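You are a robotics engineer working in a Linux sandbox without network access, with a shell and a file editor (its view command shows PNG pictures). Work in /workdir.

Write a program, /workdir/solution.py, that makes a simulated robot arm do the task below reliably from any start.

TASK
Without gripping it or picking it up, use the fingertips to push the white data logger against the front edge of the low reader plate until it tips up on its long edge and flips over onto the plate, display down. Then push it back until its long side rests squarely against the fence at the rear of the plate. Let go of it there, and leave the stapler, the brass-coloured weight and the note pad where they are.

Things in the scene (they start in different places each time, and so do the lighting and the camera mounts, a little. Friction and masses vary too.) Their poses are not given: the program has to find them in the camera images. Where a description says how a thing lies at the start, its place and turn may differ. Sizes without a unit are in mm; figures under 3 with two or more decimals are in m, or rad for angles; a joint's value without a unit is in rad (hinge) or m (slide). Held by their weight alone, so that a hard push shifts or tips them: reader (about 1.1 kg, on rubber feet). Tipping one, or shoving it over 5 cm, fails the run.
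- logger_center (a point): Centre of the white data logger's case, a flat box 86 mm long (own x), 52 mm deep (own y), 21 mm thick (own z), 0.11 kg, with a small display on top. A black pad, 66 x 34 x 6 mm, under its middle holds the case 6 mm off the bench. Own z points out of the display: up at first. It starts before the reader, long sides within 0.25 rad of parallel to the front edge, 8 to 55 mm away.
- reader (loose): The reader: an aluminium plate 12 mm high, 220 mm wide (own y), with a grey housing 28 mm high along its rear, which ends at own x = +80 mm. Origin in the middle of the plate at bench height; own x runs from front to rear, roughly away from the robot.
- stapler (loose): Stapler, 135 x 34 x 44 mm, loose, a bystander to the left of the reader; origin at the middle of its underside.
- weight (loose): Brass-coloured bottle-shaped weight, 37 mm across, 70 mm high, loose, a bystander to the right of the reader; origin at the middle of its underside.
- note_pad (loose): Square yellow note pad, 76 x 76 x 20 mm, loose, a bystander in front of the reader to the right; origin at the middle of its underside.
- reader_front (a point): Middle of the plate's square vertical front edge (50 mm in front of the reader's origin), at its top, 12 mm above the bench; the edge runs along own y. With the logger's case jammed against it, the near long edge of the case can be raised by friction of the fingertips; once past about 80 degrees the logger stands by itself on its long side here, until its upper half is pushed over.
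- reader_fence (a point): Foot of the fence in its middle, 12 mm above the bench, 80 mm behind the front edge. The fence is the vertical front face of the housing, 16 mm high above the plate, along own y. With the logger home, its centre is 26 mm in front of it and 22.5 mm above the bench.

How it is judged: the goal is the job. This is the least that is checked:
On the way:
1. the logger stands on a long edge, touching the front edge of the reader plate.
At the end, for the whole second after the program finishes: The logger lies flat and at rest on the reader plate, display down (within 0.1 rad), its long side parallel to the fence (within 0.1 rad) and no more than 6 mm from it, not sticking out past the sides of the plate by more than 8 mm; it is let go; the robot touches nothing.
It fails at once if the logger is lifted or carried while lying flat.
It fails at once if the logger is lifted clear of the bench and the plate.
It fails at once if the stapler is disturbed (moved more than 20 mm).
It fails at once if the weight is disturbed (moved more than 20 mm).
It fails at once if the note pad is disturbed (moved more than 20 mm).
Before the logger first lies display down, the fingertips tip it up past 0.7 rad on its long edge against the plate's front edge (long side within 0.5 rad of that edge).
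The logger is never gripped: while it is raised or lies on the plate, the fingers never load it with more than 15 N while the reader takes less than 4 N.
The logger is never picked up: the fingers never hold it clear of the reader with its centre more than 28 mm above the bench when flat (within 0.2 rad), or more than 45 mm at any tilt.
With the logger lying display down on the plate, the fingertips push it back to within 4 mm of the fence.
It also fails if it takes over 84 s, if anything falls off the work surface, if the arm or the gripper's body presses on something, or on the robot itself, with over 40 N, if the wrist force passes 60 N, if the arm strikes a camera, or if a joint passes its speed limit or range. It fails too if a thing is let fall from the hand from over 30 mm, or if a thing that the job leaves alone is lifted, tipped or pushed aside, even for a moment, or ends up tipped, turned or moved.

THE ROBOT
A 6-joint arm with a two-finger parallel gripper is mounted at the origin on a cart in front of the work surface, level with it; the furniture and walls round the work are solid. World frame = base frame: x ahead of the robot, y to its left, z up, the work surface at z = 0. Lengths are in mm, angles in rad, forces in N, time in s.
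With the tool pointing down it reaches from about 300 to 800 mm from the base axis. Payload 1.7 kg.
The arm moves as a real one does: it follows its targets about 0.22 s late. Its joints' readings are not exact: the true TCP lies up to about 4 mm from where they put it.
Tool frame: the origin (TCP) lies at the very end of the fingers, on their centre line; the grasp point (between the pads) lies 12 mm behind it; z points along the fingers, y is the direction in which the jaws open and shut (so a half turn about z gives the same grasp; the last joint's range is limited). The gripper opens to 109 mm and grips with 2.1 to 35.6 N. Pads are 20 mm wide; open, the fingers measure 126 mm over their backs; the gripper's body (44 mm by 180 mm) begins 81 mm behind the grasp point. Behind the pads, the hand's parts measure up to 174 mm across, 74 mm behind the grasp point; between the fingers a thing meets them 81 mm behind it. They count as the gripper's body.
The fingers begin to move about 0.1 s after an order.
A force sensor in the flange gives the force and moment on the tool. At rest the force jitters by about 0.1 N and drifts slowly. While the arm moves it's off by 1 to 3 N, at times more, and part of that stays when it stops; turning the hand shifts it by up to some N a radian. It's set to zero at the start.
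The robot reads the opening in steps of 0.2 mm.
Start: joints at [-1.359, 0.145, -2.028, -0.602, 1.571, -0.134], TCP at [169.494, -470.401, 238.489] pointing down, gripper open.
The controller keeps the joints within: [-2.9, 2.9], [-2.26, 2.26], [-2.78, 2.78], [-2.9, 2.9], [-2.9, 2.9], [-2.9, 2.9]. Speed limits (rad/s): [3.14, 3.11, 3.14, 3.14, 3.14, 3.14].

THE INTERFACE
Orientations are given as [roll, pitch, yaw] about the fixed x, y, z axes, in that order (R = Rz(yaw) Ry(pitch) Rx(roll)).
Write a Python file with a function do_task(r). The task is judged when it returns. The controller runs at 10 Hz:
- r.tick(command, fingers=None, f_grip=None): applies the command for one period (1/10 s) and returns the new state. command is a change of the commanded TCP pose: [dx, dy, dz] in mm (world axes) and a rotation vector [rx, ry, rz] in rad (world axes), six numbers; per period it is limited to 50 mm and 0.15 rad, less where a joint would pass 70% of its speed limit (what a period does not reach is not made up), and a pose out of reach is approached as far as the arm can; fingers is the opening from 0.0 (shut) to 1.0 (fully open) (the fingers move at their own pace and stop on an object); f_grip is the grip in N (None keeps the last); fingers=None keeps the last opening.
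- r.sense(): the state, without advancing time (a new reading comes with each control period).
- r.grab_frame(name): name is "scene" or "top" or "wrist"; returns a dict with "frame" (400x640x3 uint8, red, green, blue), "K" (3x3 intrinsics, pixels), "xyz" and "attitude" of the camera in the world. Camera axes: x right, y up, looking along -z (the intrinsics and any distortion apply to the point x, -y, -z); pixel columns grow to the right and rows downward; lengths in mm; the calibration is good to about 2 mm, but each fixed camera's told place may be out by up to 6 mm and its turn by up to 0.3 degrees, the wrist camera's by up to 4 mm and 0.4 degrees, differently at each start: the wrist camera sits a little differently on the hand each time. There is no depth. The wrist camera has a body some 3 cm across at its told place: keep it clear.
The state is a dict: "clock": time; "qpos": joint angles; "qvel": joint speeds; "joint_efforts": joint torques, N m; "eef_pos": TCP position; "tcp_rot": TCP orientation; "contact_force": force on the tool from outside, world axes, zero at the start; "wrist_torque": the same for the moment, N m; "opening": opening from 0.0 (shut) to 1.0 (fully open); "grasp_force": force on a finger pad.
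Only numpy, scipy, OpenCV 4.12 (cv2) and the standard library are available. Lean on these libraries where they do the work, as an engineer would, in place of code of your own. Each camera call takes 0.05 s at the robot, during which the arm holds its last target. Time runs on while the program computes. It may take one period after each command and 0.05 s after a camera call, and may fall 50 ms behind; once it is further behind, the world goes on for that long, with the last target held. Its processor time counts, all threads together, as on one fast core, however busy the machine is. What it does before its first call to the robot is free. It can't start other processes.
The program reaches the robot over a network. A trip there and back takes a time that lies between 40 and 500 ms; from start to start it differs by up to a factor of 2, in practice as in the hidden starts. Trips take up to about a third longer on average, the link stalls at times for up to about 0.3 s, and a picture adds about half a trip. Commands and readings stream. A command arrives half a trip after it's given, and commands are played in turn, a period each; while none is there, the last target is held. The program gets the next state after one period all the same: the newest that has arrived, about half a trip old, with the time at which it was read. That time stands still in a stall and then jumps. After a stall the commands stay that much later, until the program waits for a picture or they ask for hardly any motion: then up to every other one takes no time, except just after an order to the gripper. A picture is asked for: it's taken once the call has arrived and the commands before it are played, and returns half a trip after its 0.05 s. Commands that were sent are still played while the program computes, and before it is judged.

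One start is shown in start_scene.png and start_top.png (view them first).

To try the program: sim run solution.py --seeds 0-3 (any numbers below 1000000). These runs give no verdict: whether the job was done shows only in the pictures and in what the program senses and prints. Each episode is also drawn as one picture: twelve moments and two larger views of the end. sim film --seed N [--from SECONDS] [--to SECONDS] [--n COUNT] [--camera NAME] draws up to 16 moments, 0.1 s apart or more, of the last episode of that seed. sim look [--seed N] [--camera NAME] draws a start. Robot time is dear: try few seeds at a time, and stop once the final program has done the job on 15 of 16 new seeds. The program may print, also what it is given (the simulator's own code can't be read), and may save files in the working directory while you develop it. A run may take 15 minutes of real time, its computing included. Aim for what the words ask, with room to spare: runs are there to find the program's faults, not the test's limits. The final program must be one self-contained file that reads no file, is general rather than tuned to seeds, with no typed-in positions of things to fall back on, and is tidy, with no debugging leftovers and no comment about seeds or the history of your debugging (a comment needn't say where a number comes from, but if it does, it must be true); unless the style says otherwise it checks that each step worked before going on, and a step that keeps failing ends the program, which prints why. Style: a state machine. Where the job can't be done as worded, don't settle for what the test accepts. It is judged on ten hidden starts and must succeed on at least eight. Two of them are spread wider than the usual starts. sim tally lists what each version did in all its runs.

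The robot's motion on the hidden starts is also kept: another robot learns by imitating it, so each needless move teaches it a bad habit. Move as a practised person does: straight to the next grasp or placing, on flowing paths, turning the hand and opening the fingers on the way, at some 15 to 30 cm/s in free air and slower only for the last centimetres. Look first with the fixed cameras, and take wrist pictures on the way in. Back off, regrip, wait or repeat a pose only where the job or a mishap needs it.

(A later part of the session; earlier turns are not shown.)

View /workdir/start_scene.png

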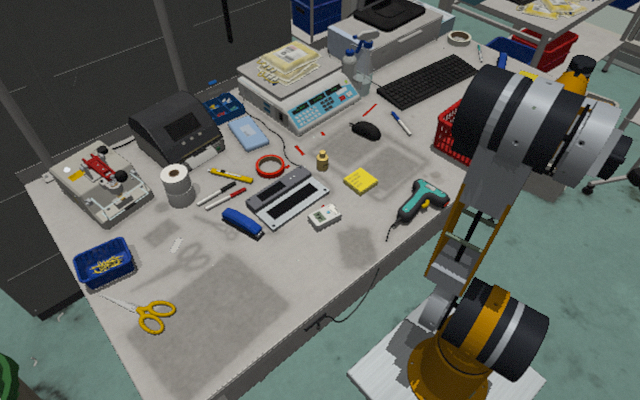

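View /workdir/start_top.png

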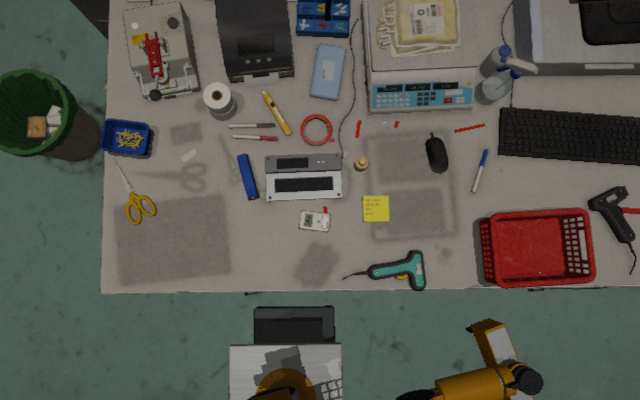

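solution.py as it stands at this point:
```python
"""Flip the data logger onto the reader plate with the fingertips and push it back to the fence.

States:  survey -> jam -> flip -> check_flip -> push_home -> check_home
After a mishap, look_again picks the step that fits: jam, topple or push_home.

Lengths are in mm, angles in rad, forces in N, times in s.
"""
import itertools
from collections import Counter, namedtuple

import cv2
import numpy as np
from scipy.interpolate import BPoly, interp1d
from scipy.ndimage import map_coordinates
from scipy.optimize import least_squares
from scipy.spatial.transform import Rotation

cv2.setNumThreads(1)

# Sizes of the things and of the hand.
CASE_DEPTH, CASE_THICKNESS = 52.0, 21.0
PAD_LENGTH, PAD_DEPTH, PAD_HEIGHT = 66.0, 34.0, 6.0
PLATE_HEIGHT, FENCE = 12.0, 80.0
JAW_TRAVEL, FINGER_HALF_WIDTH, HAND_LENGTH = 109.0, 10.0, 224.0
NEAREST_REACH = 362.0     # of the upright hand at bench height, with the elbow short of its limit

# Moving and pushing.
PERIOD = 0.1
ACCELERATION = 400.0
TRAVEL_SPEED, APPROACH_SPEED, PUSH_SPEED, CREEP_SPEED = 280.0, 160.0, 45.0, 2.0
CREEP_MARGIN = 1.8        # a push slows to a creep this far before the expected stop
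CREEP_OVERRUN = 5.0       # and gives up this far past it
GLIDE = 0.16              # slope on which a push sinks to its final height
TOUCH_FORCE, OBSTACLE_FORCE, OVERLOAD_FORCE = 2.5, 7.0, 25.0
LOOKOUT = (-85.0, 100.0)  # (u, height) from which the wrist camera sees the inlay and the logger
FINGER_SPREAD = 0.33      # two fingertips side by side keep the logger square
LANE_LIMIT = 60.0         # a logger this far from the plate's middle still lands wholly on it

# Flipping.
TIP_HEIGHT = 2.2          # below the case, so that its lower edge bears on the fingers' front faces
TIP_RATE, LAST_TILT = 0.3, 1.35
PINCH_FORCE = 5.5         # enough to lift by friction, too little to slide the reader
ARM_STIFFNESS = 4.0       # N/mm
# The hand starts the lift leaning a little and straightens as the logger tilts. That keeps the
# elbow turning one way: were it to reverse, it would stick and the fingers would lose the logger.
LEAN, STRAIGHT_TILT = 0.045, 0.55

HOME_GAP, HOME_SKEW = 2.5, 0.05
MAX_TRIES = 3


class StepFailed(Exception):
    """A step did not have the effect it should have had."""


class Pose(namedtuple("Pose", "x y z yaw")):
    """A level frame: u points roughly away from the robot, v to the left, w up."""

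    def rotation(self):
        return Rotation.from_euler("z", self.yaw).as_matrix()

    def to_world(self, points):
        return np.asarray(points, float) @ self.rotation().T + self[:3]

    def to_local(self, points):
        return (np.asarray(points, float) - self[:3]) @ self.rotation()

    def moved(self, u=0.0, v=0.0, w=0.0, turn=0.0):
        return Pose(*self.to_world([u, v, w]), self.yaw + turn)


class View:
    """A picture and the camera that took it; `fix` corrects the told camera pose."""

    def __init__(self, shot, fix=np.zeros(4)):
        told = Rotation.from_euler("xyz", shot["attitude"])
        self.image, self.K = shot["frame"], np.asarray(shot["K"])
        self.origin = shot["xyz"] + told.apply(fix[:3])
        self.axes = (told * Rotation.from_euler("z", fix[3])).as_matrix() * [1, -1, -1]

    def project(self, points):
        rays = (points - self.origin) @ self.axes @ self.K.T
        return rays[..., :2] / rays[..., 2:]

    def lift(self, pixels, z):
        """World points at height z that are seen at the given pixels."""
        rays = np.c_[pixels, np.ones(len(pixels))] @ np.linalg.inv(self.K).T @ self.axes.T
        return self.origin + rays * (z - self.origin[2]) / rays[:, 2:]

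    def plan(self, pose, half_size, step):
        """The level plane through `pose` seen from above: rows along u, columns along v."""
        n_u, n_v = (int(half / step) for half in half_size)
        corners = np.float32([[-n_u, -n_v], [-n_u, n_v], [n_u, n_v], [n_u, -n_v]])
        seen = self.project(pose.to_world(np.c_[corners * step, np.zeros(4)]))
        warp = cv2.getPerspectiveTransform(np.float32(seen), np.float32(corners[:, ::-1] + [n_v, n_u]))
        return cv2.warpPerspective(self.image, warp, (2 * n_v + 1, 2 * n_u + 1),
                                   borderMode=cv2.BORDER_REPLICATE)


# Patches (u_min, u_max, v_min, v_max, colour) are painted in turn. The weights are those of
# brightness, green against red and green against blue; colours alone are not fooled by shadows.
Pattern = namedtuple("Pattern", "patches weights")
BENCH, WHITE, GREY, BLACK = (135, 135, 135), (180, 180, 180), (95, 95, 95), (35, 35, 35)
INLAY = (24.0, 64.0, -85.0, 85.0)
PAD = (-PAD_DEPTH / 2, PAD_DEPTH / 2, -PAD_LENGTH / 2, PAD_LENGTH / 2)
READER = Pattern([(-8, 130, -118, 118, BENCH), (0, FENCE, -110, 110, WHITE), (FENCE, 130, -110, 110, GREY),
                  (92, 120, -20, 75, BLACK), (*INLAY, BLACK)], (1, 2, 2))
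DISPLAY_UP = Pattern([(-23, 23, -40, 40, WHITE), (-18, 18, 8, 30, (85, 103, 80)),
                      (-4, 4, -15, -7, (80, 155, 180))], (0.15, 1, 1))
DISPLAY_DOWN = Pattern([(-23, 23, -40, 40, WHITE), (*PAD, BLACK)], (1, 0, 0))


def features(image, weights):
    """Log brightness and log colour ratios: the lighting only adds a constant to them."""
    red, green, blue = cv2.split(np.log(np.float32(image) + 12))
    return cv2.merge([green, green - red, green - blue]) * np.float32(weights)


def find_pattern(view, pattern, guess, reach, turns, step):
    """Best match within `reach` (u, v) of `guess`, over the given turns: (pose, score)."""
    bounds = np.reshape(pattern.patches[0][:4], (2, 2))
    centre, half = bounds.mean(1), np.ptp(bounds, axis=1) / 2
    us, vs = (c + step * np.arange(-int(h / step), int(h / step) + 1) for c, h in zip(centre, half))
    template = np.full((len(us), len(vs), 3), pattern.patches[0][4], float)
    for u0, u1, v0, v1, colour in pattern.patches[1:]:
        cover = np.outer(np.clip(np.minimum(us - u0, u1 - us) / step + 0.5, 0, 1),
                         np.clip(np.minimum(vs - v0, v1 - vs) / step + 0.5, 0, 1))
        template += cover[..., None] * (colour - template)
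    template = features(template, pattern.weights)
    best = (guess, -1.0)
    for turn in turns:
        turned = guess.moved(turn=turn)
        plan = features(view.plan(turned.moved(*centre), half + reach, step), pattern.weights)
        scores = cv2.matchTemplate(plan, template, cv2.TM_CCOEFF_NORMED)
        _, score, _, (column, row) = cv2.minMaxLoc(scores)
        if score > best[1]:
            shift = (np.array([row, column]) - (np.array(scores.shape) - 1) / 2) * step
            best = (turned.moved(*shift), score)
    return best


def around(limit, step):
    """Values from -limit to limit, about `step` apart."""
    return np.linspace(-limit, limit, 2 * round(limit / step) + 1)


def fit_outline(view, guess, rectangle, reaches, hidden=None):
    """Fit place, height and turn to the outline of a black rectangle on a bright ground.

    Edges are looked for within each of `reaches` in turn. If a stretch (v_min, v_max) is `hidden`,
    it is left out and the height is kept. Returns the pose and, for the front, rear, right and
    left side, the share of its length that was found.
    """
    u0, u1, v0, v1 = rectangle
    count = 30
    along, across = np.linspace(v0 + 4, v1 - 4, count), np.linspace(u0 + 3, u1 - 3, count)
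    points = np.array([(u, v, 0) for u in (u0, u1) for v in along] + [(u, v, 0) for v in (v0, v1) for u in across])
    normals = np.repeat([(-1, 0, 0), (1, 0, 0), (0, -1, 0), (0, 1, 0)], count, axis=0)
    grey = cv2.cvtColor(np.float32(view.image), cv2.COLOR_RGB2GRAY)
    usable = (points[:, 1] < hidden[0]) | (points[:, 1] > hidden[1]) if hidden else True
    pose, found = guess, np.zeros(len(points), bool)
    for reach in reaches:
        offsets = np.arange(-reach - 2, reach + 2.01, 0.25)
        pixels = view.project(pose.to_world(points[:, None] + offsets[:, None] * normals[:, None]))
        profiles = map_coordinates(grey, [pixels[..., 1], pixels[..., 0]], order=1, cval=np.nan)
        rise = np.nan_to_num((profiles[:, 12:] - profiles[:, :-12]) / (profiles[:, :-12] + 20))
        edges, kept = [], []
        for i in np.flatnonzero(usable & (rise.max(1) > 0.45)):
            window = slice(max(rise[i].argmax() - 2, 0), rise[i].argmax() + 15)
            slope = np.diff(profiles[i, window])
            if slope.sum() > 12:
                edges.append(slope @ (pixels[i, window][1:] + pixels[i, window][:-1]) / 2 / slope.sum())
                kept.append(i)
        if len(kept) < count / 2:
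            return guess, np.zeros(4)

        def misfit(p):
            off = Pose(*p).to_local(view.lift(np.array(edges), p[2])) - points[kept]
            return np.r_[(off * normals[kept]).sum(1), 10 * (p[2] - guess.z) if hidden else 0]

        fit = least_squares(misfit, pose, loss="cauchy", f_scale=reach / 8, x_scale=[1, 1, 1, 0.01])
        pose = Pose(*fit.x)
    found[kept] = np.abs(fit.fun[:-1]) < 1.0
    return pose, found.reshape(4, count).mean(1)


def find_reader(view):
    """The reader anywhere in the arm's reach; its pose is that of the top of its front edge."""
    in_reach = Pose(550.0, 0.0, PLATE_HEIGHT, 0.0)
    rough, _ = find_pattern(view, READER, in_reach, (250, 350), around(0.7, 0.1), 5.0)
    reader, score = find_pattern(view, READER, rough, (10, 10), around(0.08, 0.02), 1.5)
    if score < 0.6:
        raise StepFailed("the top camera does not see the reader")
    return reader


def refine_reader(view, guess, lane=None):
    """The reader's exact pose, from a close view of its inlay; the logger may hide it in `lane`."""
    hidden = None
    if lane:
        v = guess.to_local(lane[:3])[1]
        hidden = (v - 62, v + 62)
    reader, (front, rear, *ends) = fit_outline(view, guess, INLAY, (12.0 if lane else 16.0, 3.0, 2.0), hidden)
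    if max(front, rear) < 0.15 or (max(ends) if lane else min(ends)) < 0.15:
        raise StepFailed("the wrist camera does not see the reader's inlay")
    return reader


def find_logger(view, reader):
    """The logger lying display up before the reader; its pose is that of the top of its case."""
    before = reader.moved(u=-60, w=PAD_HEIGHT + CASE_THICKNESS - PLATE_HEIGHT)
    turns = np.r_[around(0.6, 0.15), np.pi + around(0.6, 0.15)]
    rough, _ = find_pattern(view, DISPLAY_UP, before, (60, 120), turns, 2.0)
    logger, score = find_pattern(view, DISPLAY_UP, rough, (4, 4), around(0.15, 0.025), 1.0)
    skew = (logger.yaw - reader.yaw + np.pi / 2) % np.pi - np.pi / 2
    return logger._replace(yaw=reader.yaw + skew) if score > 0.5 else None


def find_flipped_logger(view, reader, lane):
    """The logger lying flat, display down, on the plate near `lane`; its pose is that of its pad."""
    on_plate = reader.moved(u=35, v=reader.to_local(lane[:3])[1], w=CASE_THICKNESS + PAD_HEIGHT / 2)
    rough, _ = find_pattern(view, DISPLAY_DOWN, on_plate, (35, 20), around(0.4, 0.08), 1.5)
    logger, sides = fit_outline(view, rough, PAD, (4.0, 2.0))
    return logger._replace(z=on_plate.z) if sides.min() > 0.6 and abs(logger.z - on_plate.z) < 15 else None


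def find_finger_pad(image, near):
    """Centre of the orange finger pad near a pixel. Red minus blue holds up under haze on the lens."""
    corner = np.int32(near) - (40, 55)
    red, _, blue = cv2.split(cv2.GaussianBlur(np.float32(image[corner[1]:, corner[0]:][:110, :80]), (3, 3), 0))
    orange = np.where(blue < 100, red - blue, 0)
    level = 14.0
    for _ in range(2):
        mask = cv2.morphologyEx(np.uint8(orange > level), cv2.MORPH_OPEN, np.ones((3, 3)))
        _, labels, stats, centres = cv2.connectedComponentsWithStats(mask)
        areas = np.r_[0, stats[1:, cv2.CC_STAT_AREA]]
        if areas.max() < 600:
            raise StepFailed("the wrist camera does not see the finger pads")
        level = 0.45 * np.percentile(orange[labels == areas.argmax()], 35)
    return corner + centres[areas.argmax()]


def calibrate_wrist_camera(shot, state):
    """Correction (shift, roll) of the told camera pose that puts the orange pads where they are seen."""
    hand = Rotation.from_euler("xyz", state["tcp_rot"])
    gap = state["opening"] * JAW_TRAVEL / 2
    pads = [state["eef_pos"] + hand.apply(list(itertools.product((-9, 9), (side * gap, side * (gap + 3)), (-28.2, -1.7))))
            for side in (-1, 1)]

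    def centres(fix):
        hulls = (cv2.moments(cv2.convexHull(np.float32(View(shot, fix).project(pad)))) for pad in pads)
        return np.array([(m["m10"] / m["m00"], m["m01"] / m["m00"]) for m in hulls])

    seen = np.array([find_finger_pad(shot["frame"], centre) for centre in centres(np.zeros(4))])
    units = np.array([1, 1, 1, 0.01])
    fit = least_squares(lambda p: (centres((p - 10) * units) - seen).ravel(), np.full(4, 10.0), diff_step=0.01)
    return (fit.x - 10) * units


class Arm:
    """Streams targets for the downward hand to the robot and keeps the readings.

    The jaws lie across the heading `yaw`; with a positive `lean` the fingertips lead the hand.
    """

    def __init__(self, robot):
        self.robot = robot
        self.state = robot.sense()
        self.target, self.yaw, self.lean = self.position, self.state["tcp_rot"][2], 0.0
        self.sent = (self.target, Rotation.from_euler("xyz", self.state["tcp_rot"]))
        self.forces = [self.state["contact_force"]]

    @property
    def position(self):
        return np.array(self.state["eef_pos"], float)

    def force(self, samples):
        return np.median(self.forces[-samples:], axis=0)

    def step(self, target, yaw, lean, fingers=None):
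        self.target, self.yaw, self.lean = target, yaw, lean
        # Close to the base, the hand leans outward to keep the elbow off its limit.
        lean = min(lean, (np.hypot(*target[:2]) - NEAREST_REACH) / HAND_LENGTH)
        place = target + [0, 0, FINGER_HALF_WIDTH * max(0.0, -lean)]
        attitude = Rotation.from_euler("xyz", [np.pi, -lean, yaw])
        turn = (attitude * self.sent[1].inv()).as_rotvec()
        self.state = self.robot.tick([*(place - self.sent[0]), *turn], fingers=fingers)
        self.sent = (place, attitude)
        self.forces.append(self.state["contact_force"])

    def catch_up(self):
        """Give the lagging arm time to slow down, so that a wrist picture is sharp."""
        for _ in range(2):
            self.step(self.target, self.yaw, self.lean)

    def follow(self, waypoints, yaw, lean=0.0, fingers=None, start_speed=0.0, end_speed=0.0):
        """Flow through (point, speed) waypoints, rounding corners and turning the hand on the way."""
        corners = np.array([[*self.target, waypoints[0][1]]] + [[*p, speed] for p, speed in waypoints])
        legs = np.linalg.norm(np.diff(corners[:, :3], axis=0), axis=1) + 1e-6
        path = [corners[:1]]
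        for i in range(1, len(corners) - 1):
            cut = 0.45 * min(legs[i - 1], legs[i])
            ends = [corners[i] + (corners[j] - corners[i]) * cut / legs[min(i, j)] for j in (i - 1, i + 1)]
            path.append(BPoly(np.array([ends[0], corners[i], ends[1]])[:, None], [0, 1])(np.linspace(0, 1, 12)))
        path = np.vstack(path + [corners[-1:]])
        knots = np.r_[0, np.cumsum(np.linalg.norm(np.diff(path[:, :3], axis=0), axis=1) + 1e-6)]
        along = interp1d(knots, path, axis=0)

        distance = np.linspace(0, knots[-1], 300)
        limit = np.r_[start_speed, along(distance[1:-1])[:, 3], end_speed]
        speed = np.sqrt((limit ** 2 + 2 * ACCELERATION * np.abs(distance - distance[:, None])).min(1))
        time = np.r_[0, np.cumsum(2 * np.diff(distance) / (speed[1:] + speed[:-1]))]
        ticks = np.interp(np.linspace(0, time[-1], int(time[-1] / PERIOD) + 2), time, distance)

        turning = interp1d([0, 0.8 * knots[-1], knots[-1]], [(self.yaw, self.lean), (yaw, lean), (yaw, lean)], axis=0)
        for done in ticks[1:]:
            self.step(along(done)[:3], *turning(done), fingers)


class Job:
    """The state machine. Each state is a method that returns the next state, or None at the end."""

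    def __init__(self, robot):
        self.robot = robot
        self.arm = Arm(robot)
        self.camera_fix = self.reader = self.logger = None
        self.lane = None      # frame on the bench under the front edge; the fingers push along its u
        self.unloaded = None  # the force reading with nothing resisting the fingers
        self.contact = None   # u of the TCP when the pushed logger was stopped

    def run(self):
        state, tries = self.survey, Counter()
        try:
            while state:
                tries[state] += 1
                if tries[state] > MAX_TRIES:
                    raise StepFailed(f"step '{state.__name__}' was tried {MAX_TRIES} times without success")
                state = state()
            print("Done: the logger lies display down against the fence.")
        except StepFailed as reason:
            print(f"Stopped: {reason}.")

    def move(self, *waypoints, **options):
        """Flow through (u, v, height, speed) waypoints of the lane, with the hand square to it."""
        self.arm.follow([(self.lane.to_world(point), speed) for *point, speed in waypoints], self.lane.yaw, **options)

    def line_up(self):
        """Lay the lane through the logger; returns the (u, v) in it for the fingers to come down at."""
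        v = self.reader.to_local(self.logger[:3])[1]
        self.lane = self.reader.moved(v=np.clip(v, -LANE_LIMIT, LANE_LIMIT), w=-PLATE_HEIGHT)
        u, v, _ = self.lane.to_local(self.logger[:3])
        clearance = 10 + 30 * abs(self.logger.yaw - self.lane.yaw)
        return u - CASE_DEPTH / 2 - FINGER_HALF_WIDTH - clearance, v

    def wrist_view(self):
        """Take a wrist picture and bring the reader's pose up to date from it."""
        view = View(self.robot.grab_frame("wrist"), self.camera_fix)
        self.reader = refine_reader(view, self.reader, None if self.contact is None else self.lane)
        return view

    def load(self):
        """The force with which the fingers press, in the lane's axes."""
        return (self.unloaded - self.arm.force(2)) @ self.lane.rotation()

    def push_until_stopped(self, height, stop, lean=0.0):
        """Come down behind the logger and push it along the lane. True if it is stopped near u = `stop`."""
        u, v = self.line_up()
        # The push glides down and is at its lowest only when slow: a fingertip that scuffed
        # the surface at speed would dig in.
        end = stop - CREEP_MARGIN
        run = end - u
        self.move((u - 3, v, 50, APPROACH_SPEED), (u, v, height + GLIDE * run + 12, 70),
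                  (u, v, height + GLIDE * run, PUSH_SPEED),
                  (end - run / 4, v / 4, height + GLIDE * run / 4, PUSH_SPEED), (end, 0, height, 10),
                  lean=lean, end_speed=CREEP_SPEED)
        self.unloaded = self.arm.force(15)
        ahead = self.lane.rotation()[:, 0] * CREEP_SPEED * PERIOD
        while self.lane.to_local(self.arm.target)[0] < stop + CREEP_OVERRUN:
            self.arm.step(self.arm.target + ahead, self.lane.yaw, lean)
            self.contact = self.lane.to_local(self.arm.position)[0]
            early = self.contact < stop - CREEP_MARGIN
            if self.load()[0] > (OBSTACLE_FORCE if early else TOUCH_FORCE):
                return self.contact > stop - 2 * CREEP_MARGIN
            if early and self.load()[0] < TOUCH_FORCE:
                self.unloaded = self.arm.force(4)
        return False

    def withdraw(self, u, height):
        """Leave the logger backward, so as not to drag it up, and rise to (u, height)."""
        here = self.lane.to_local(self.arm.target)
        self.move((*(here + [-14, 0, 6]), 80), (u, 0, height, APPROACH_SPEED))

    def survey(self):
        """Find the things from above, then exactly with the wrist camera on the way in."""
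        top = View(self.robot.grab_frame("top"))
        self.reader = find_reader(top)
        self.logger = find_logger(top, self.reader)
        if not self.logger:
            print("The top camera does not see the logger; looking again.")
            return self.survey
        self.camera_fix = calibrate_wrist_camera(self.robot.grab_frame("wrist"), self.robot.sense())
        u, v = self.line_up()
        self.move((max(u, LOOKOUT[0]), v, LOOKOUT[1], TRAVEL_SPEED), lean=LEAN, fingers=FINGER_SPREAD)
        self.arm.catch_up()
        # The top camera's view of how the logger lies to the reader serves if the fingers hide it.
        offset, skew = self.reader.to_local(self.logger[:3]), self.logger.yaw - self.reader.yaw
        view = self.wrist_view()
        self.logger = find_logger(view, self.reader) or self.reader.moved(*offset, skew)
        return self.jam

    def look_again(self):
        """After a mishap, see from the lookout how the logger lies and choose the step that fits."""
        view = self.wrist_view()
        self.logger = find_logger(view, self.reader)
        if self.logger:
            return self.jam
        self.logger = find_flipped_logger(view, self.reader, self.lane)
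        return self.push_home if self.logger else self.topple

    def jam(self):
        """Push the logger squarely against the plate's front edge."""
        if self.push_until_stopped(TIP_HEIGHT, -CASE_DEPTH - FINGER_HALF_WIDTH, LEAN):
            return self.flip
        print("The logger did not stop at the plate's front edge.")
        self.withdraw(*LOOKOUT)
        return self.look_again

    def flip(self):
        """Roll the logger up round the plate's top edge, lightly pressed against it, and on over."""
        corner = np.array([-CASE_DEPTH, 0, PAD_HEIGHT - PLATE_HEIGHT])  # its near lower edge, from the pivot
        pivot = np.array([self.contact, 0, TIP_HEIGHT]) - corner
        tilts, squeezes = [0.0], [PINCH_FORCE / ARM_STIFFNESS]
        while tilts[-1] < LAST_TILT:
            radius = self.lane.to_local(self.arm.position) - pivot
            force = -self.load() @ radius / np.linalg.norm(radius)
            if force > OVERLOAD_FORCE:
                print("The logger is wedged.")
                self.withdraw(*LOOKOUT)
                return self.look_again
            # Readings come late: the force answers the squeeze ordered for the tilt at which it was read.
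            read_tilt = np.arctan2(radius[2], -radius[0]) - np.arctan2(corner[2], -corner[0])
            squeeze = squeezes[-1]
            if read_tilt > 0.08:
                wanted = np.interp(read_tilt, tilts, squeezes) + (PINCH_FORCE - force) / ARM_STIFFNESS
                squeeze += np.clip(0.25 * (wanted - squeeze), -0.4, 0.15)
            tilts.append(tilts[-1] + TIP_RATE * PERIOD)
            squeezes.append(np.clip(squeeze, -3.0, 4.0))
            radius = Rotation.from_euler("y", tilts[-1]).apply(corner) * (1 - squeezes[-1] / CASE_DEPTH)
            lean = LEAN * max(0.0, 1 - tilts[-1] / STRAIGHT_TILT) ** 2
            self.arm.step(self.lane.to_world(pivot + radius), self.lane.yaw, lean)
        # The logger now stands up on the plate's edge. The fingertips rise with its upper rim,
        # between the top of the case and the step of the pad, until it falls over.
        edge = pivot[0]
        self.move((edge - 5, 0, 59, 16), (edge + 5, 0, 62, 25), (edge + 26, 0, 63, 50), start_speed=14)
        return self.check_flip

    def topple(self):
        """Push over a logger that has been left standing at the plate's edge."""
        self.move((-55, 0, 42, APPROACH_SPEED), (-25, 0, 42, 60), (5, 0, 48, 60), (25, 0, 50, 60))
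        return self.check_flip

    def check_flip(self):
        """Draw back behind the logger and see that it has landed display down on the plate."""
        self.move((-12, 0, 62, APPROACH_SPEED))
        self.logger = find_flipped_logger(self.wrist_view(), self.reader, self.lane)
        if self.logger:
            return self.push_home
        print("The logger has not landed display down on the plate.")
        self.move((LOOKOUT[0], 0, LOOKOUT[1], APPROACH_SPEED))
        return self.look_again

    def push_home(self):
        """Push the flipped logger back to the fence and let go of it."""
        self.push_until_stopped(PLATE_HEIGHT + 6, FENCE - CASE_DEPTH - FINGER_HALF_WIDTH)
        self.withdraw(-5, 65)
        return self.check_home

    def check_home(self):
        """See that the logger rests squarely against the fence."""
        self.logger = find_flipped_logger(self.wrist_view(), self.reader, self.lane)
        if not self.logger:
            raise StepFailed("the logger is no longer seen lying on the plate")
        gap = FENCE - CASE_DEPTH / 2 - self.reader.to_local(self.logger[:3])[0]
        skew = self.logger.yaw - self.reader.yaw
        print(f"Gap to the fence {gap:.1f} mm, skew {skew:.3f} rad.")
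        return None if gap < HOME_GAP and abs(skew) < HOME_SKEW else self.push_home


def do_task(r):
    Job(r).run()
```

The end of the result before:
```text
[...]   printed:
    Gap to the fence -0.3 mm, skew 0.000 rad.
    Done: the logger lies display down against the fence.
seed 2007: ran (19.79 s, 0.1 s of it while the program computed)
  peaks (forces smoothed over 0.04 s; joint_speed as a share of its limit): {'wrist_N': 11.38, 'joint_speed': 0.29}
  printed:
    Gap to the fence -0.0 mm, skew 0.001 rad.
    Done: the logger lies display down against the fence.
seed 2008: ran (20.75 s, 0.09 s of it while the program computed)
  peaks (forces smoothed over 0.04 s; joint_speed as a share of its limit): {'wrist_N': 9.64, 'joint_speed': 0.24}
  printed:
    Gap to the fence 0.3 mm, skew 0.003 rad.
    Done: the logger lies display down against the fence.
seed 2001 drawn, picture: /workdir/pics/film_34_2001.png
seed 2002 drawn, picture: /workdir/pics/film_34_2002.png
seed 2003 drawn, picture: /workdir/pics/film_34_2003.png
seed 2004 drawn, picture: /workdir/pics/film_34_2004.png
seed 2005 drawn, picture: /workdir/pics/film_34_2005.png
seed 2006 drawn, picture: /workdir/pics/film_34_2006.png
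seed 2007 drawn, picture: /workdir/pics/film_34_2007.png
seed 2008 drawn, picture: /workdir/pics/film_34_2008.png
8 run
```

```bash
cd /workdir; python3 - <<'E'
import ast
s=o=open('solution.py').read()
s=s.replace('''    pads = [state["eef_pos"] + hand.apply(list(itertools.product((-9, 9), (side * gap, side * (gap + 3)), (-28.2, -1.7))))
            for side in (-1, 1)]''','''    # The corners of each pad, a thin box in the tool frame.
    pads = [state["eef_pos"]
            + hand.apply(list(itertools.product((-9, 9), (side * gap, side * (gap + 3)), (-28.2, -1.7))))
            for side in (-1, 1)]''')
s=s.replace('''    units = np.array([1, 1, 1, 0.01])
''','''    # The solver's steps are relative; starting from 10 keeps them well above float32 rounding.
    units = np.array([1, 1, 1, 0.01])
''')
s=s.replace('''        distance = np.linspace(0, knots[-1], 300)
''','''        # The fastest speeds that keep to every limit along the path and to the acceleration.
        distance = np.linspace(0, knots[-1], 300)
''')
assert s!=o and ast.dump(ast.parse(s))==ast.dump(ast.parse(o)); open('solution.py','w').write(s)
E
sim run solution.py --seeds 2009-2016 | grep -v printed:; python3 -c "
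import cv2,glob,numpy as np
im=[cv2.resize(cv2.imread(glob.glob(f'pics/film_*_{s}.png')[0])[675:],None,fx=.53,fy=.53,interpolation=cv2.INTER_AREA) for s in range(2001,2017)];im+=[im[0]*0]*2
cv2.imwrite('z.png',np.vstack([np.hstack(im[i:i+3]) for i in range(0,18,3)]))"; sim film --seed 2006 --from 7 --to 21.5 --n 16 --camera wrist
```

View /workdir/z.png

```text
seed 2009: ran (24.92 s, 0.16 s of it while the program computed)
  peaks (forces smoothed over 0.04 s; joint_speed as a share of its limit): {'wrist_N': 11.89, 'joint_speed': 0.24}
    The logger has not landed display down on the plate.
    Gap to the fence -0.3 mm, skew -0.000 rad.
    Done: the logger lies display down against the fence.
seed 2010: ran (19.26 s, 0.09 s of it while the program computed)
  peaks (forces smoothed over 0.04 s; joint_speed as a share of its limit): {'wrist_N': 12.89, 'joint_speed': 0.22}
    Gap to the fence 0.0 mm, skew -0.002 rad.
    Done: the logger lies display down against the fence.
seed 2011: ran (24.73 s, 0.14 s of it while the program computed)
  peaks (forces smoothed over 0.04 s; joint_speed as a share of its limit): {'wrist_N': 12.2, 'joint_speed': 0.22}
    The logger has not landed display down on the plate.
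    Gap to the fence -0.2 mm, skew 0.000 rad.
    Done: the logger lies display down against the fence.
seed 2012: ran (18.9 s, 0.09 s of it while the program computed)
  peaks (forces smoothed over 0.04 s; joint_speed as a share of its limit): {'wrist_N': 12.3, 'joint_speed': 0.2}
    Gap to the fence -0.2 mm, skew -0.001 rad.
    Done: the logger lies display down against the fence.
seed 2013: ran (20.02 s, 0.1 s of it while the program computed)
  peaks (forces smoothed over 0.04 s; joint_speed as a share of its limit): {'wrist_N': 10.26, 'joint_speed': 0.22}
    Gap to the fence -0.1 mm, skew 0.000 rad.
    Done: the logger lies display down against the fence.
seed 2014: ran (19.53 s, 0.08 s of it while the program computed)
  peaks (forces smoothed over 0.04 s; joint_speed as a share of its limit): {'wrist_N': 11.3, 'joint_speed': 0.34}
    Gap to the fence 0.3 mm, skew 0.001 rad.
    Done: the logger lies display down against the fence.
seed 2015: ran (20.39 s, 0.08 s of it while the program computed)
  peaks (forces smoothed over 0.04 s; joint_speed as a share of its limit): {'wrist_N': 13.14, 'joint_speed': 0.18}
    Gap to the fence -0.2 mm, skew 0.001 rad.
    Done: the logger lies display down against the fence.
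seed 2016: ran (19.52 s, 0.09 s of it while the program computed)
  peaks (forces smoothed over 0.04 s; joint_speed as a share of its limit): {'wrist_N': 10.68, 'joint_speed': 0.21}
    Gap to the fence -0.5 mm, skew -0.000 rad.
    Done: the logger lies display down against the fence.
seed 2009 drawn, picture: /workdir/pics/film_42_2009.png
seed 2010 drawn, picture: /workdir/pics/film_42_2010.png
seed 2011 drawn, picture: /workdir/pics/film_42_2011.png
seed 2012 drawn, picture: /workdir/pics/film_42_2012.png
seed 2013 drawn, picture: /workdir/pics/film_42_2013.png
seed 2014 drawn, picture: /workdir/pics/film_42_2014.png
seed 2015 drawn, picture: /workdir/pics/film_42_2015.png
seed 2016 drawn, picture: /workdir/pics/film_42_2016.png
8 run
picture: /workdir/pics/part_4_2006.png
```

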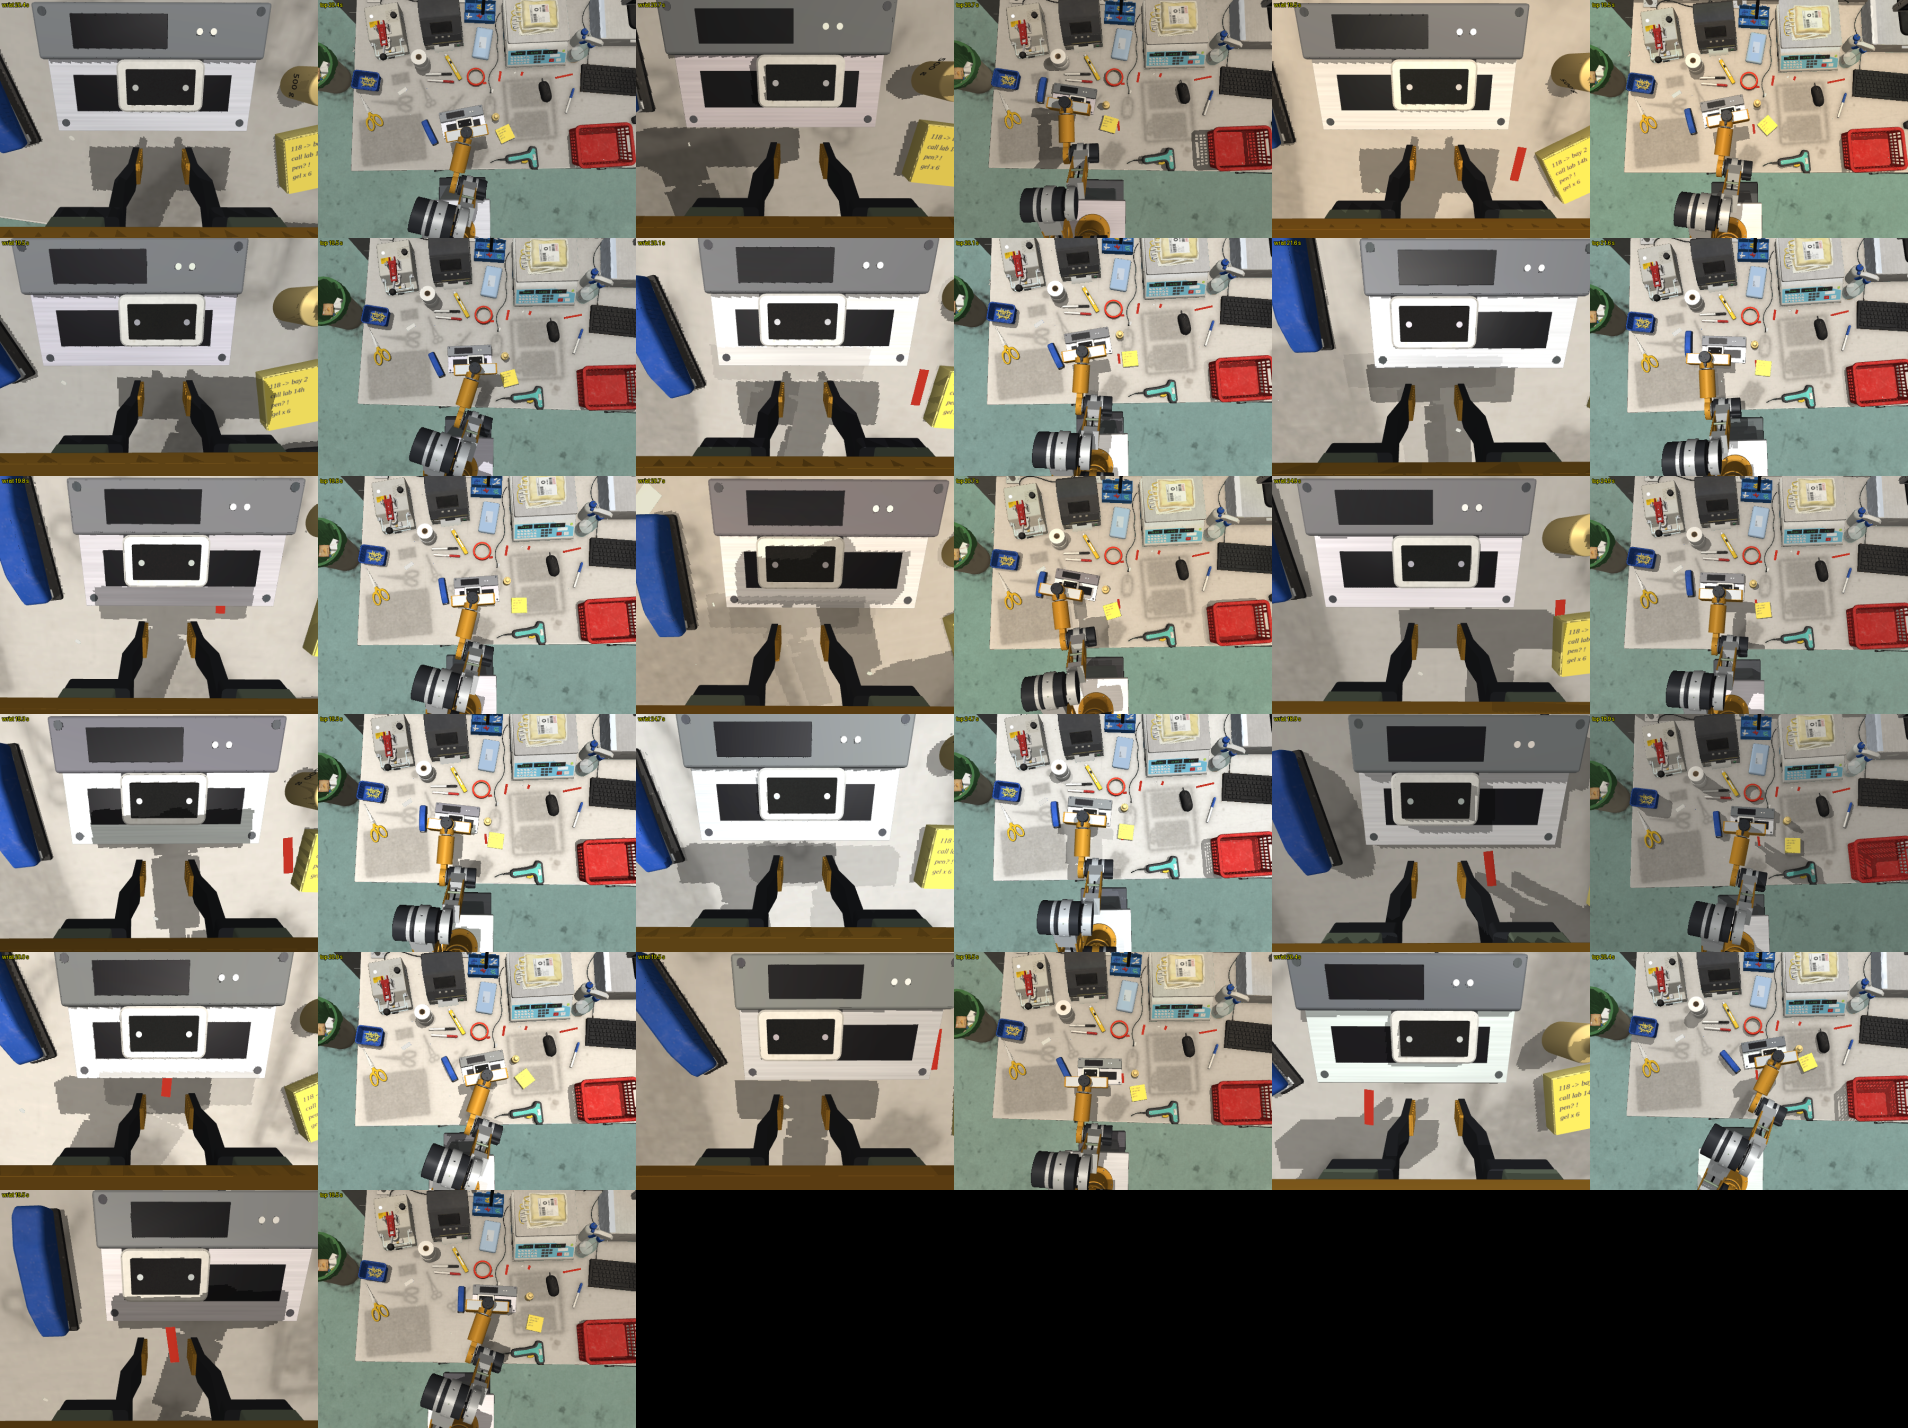

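```bash
cd /workdir; for s in 2009 2011; do sim film --seed $s --from 12 --to 19.5 --n 16 --camera wrist; done; python3 -c "
import cv2,glob,numpy as np
cv2.imwrite('z.png',np.vstack([cv2.imread(glob.glob(f'pics/part_*_{s}.png')[0]) for s in (2009,2011)]))"
```

View /workdir/z.png

```text
picture: /workdir/pics/part_5_2009.png
picture: /workdir/pics/part_6_2011.png
```

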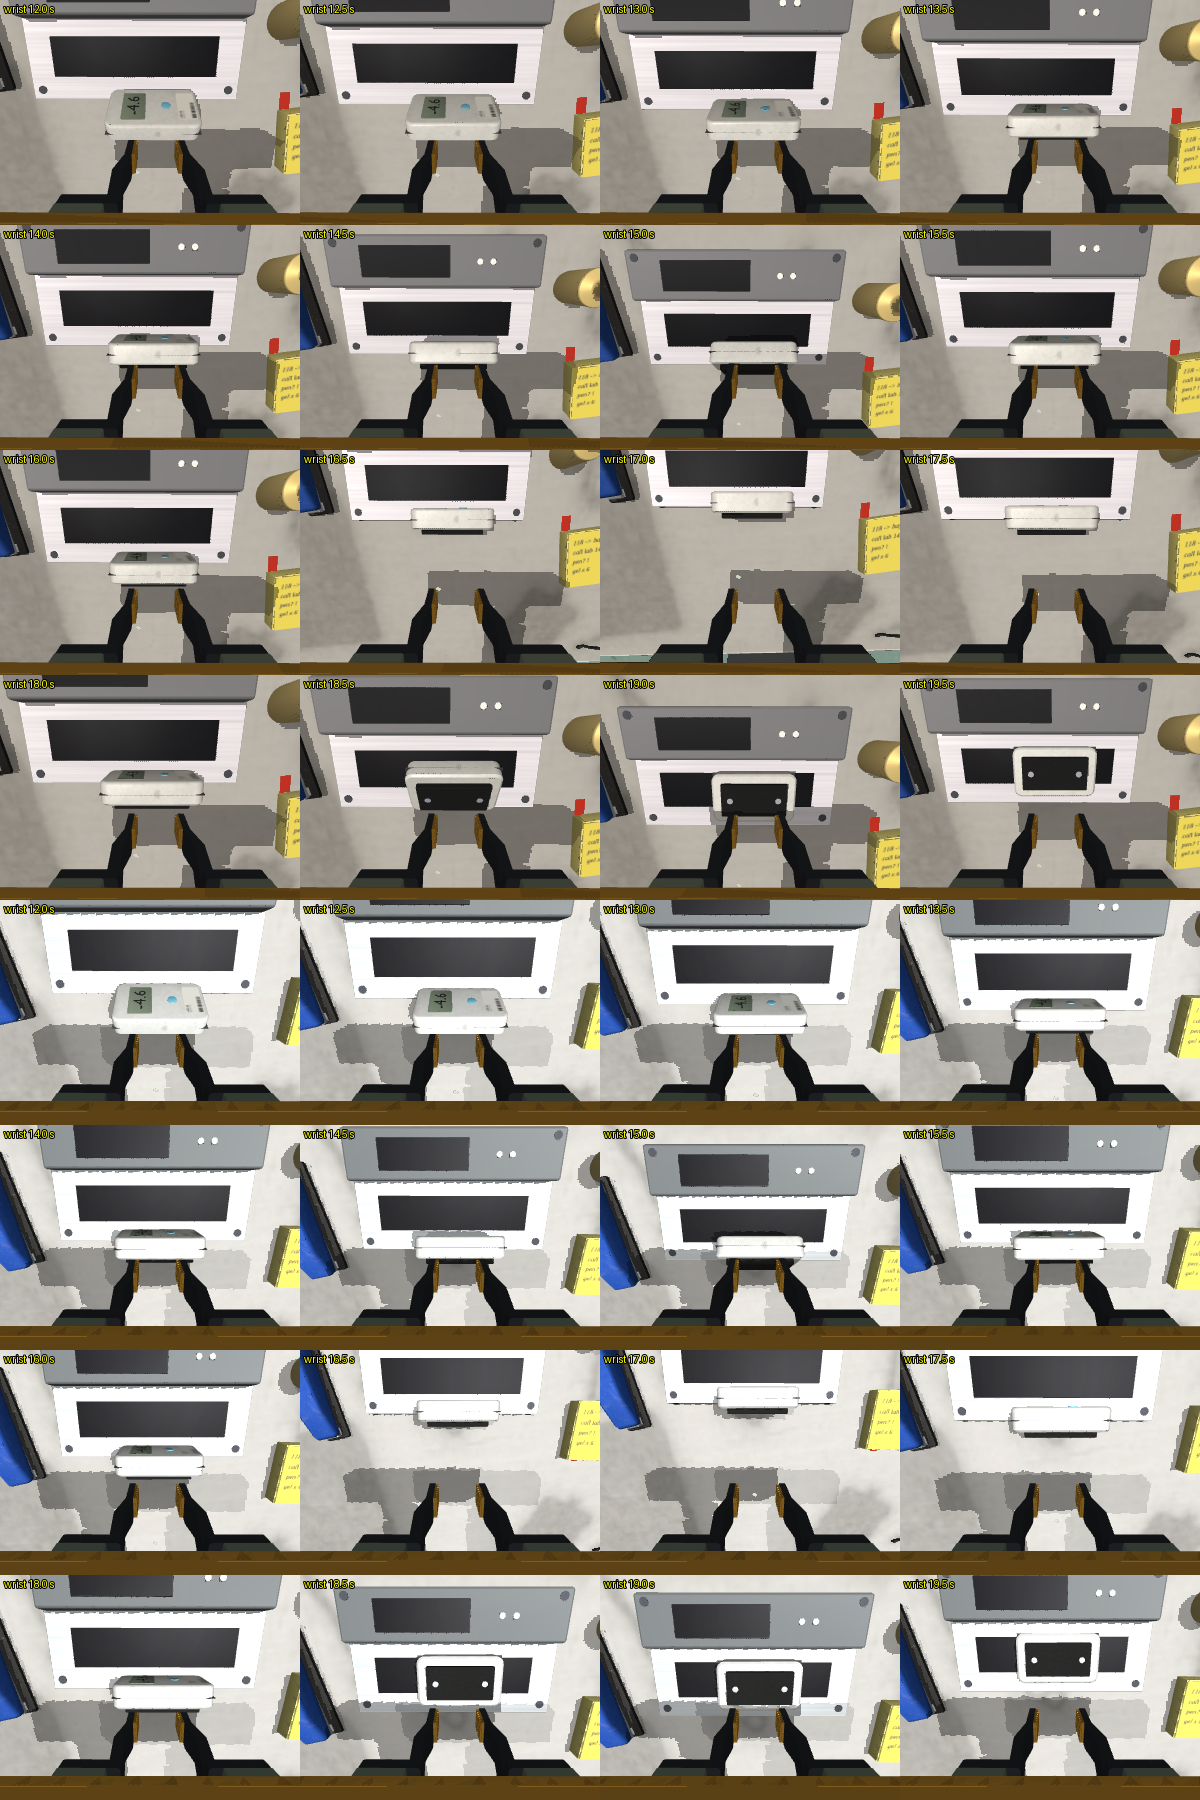

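```bash
cd /workdir; rm -f lk/f_*; for s in $(seq 2001 2016); do p=$(sim film --seed $s --from 0 --to 30 --n 2 --camera top | cut -d' ' -f2); mv $p lk/f_$s.png; done; python3 -c "
import cv2,numpy as np
o=[]
for s in range(2001,2017):
    a=cv2.imread(f'lk/f_{s}.png'); 
    if s==2001: print(a.shape)
    h,w=a.shape[:2]; w=300 if h<=230 else w//2
    A,B=a[:,:w],a[:,w:2*w]; d=np.clip(cv2.absdiff(A,B).astype(int)*4,0,255).astype('u1')
    c=lambda x:cv2.resize(x[int(.25*h):int(.72*h),int(.2*w):int(.75*w)],(240,160))
    o.append(np.hstack([c(A),c(d)]))
cv2.imwrite('z.png',np.vstack([np.hstack(o[i:i+4]) for i in range(0,16,4)]))"; sim tally | tail -20
```

View /workdir/z.png

```text
(450, 1200, 3)
version 1, ex1.py: 1 runs, on seeds 0; peak wrist force 45 N, highest fall 0 mm, largest shift of a thing to be left alone 0 mm
version 2, ex2.py: 1 runs, on seeds 1; peak wrist force 17 N, highest fall 4 mm, largest shift of a thing to be left alone 0 mm
version 3, ex3.py: 3 runs, on seeds 2-4; peak wrist force 17 N, highest fall 4 mm, largest shift of a thing to be left alone 0 mm
version 4, ex4.py: 5 runs, on seeds 2-3,5,7-8; peak wrist force 25 N, highest fall 8 mm, largest shift of a thing to be left alone 0 mm
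version 5, dev.py: 3 runs, on seeds 3,5,7; peak wrist force 14 N, highest fall 4 mm, largest shift of a thing to be left alone 0 mm
version 6, dev.py: 6 runs, on seeds 106,112,117,122,126,131; peak wrist force 13 N, highest fall 5 mm, largest shift of a thing to be left alone 0 mm
version 7, ex5.py: 2 runs, on seeds 4,8; peak wrist force 16 N, highest fall 4 mm, largest shift of a thing to be left alone 0 mm
version 8, ex6.py: 1 runs, on seeds 5; peak wrist force 60 N, highest fall 0 mm, largest shift of a thing to be left alone 0 mm
version 9, ex6.py: 1 runs, on seeds 5; peak wrist force 10 N, highest fall 3 mm, largest shift of a thing to be left alone 0 mm
version 10, dev.py: 3 runs, on seeds 3,126,131; peak wrist force 15 N, highest fall 5 mm, largest shift of a thing to be left alone 0 mm
version 11, solution.py: 8 runs, on seeds 2001-2008; peak wrist force 17 N, highest fall 4 mm, largest shift of a thing to be left alone 0 mm
version 12, solution.py as it stands: 8 runs, on seeds 2009-2016; peak wrist force 13 N, highest fall 5 mm, largest shift of a thing to be left alone 0 mm
```

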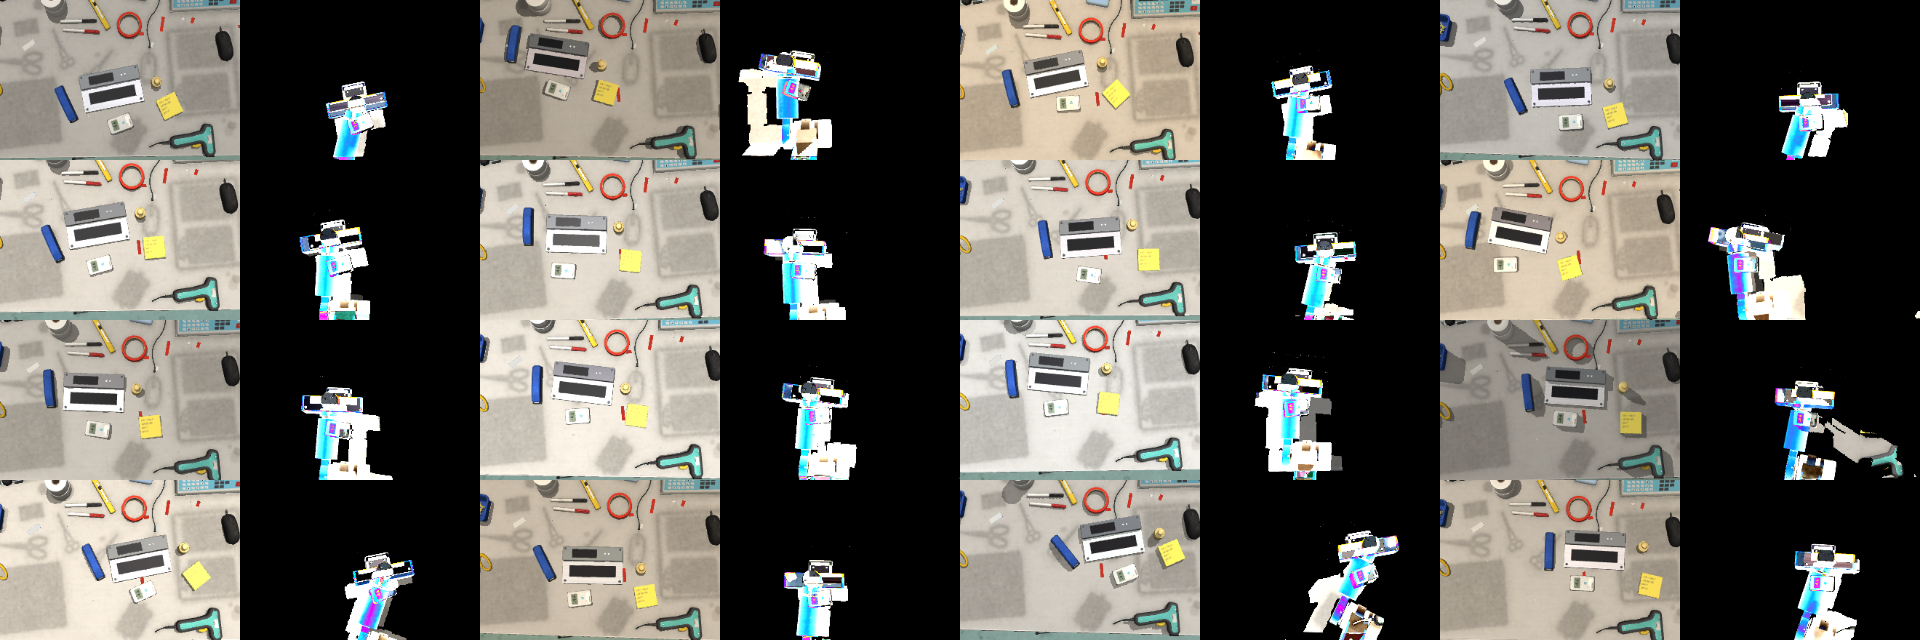

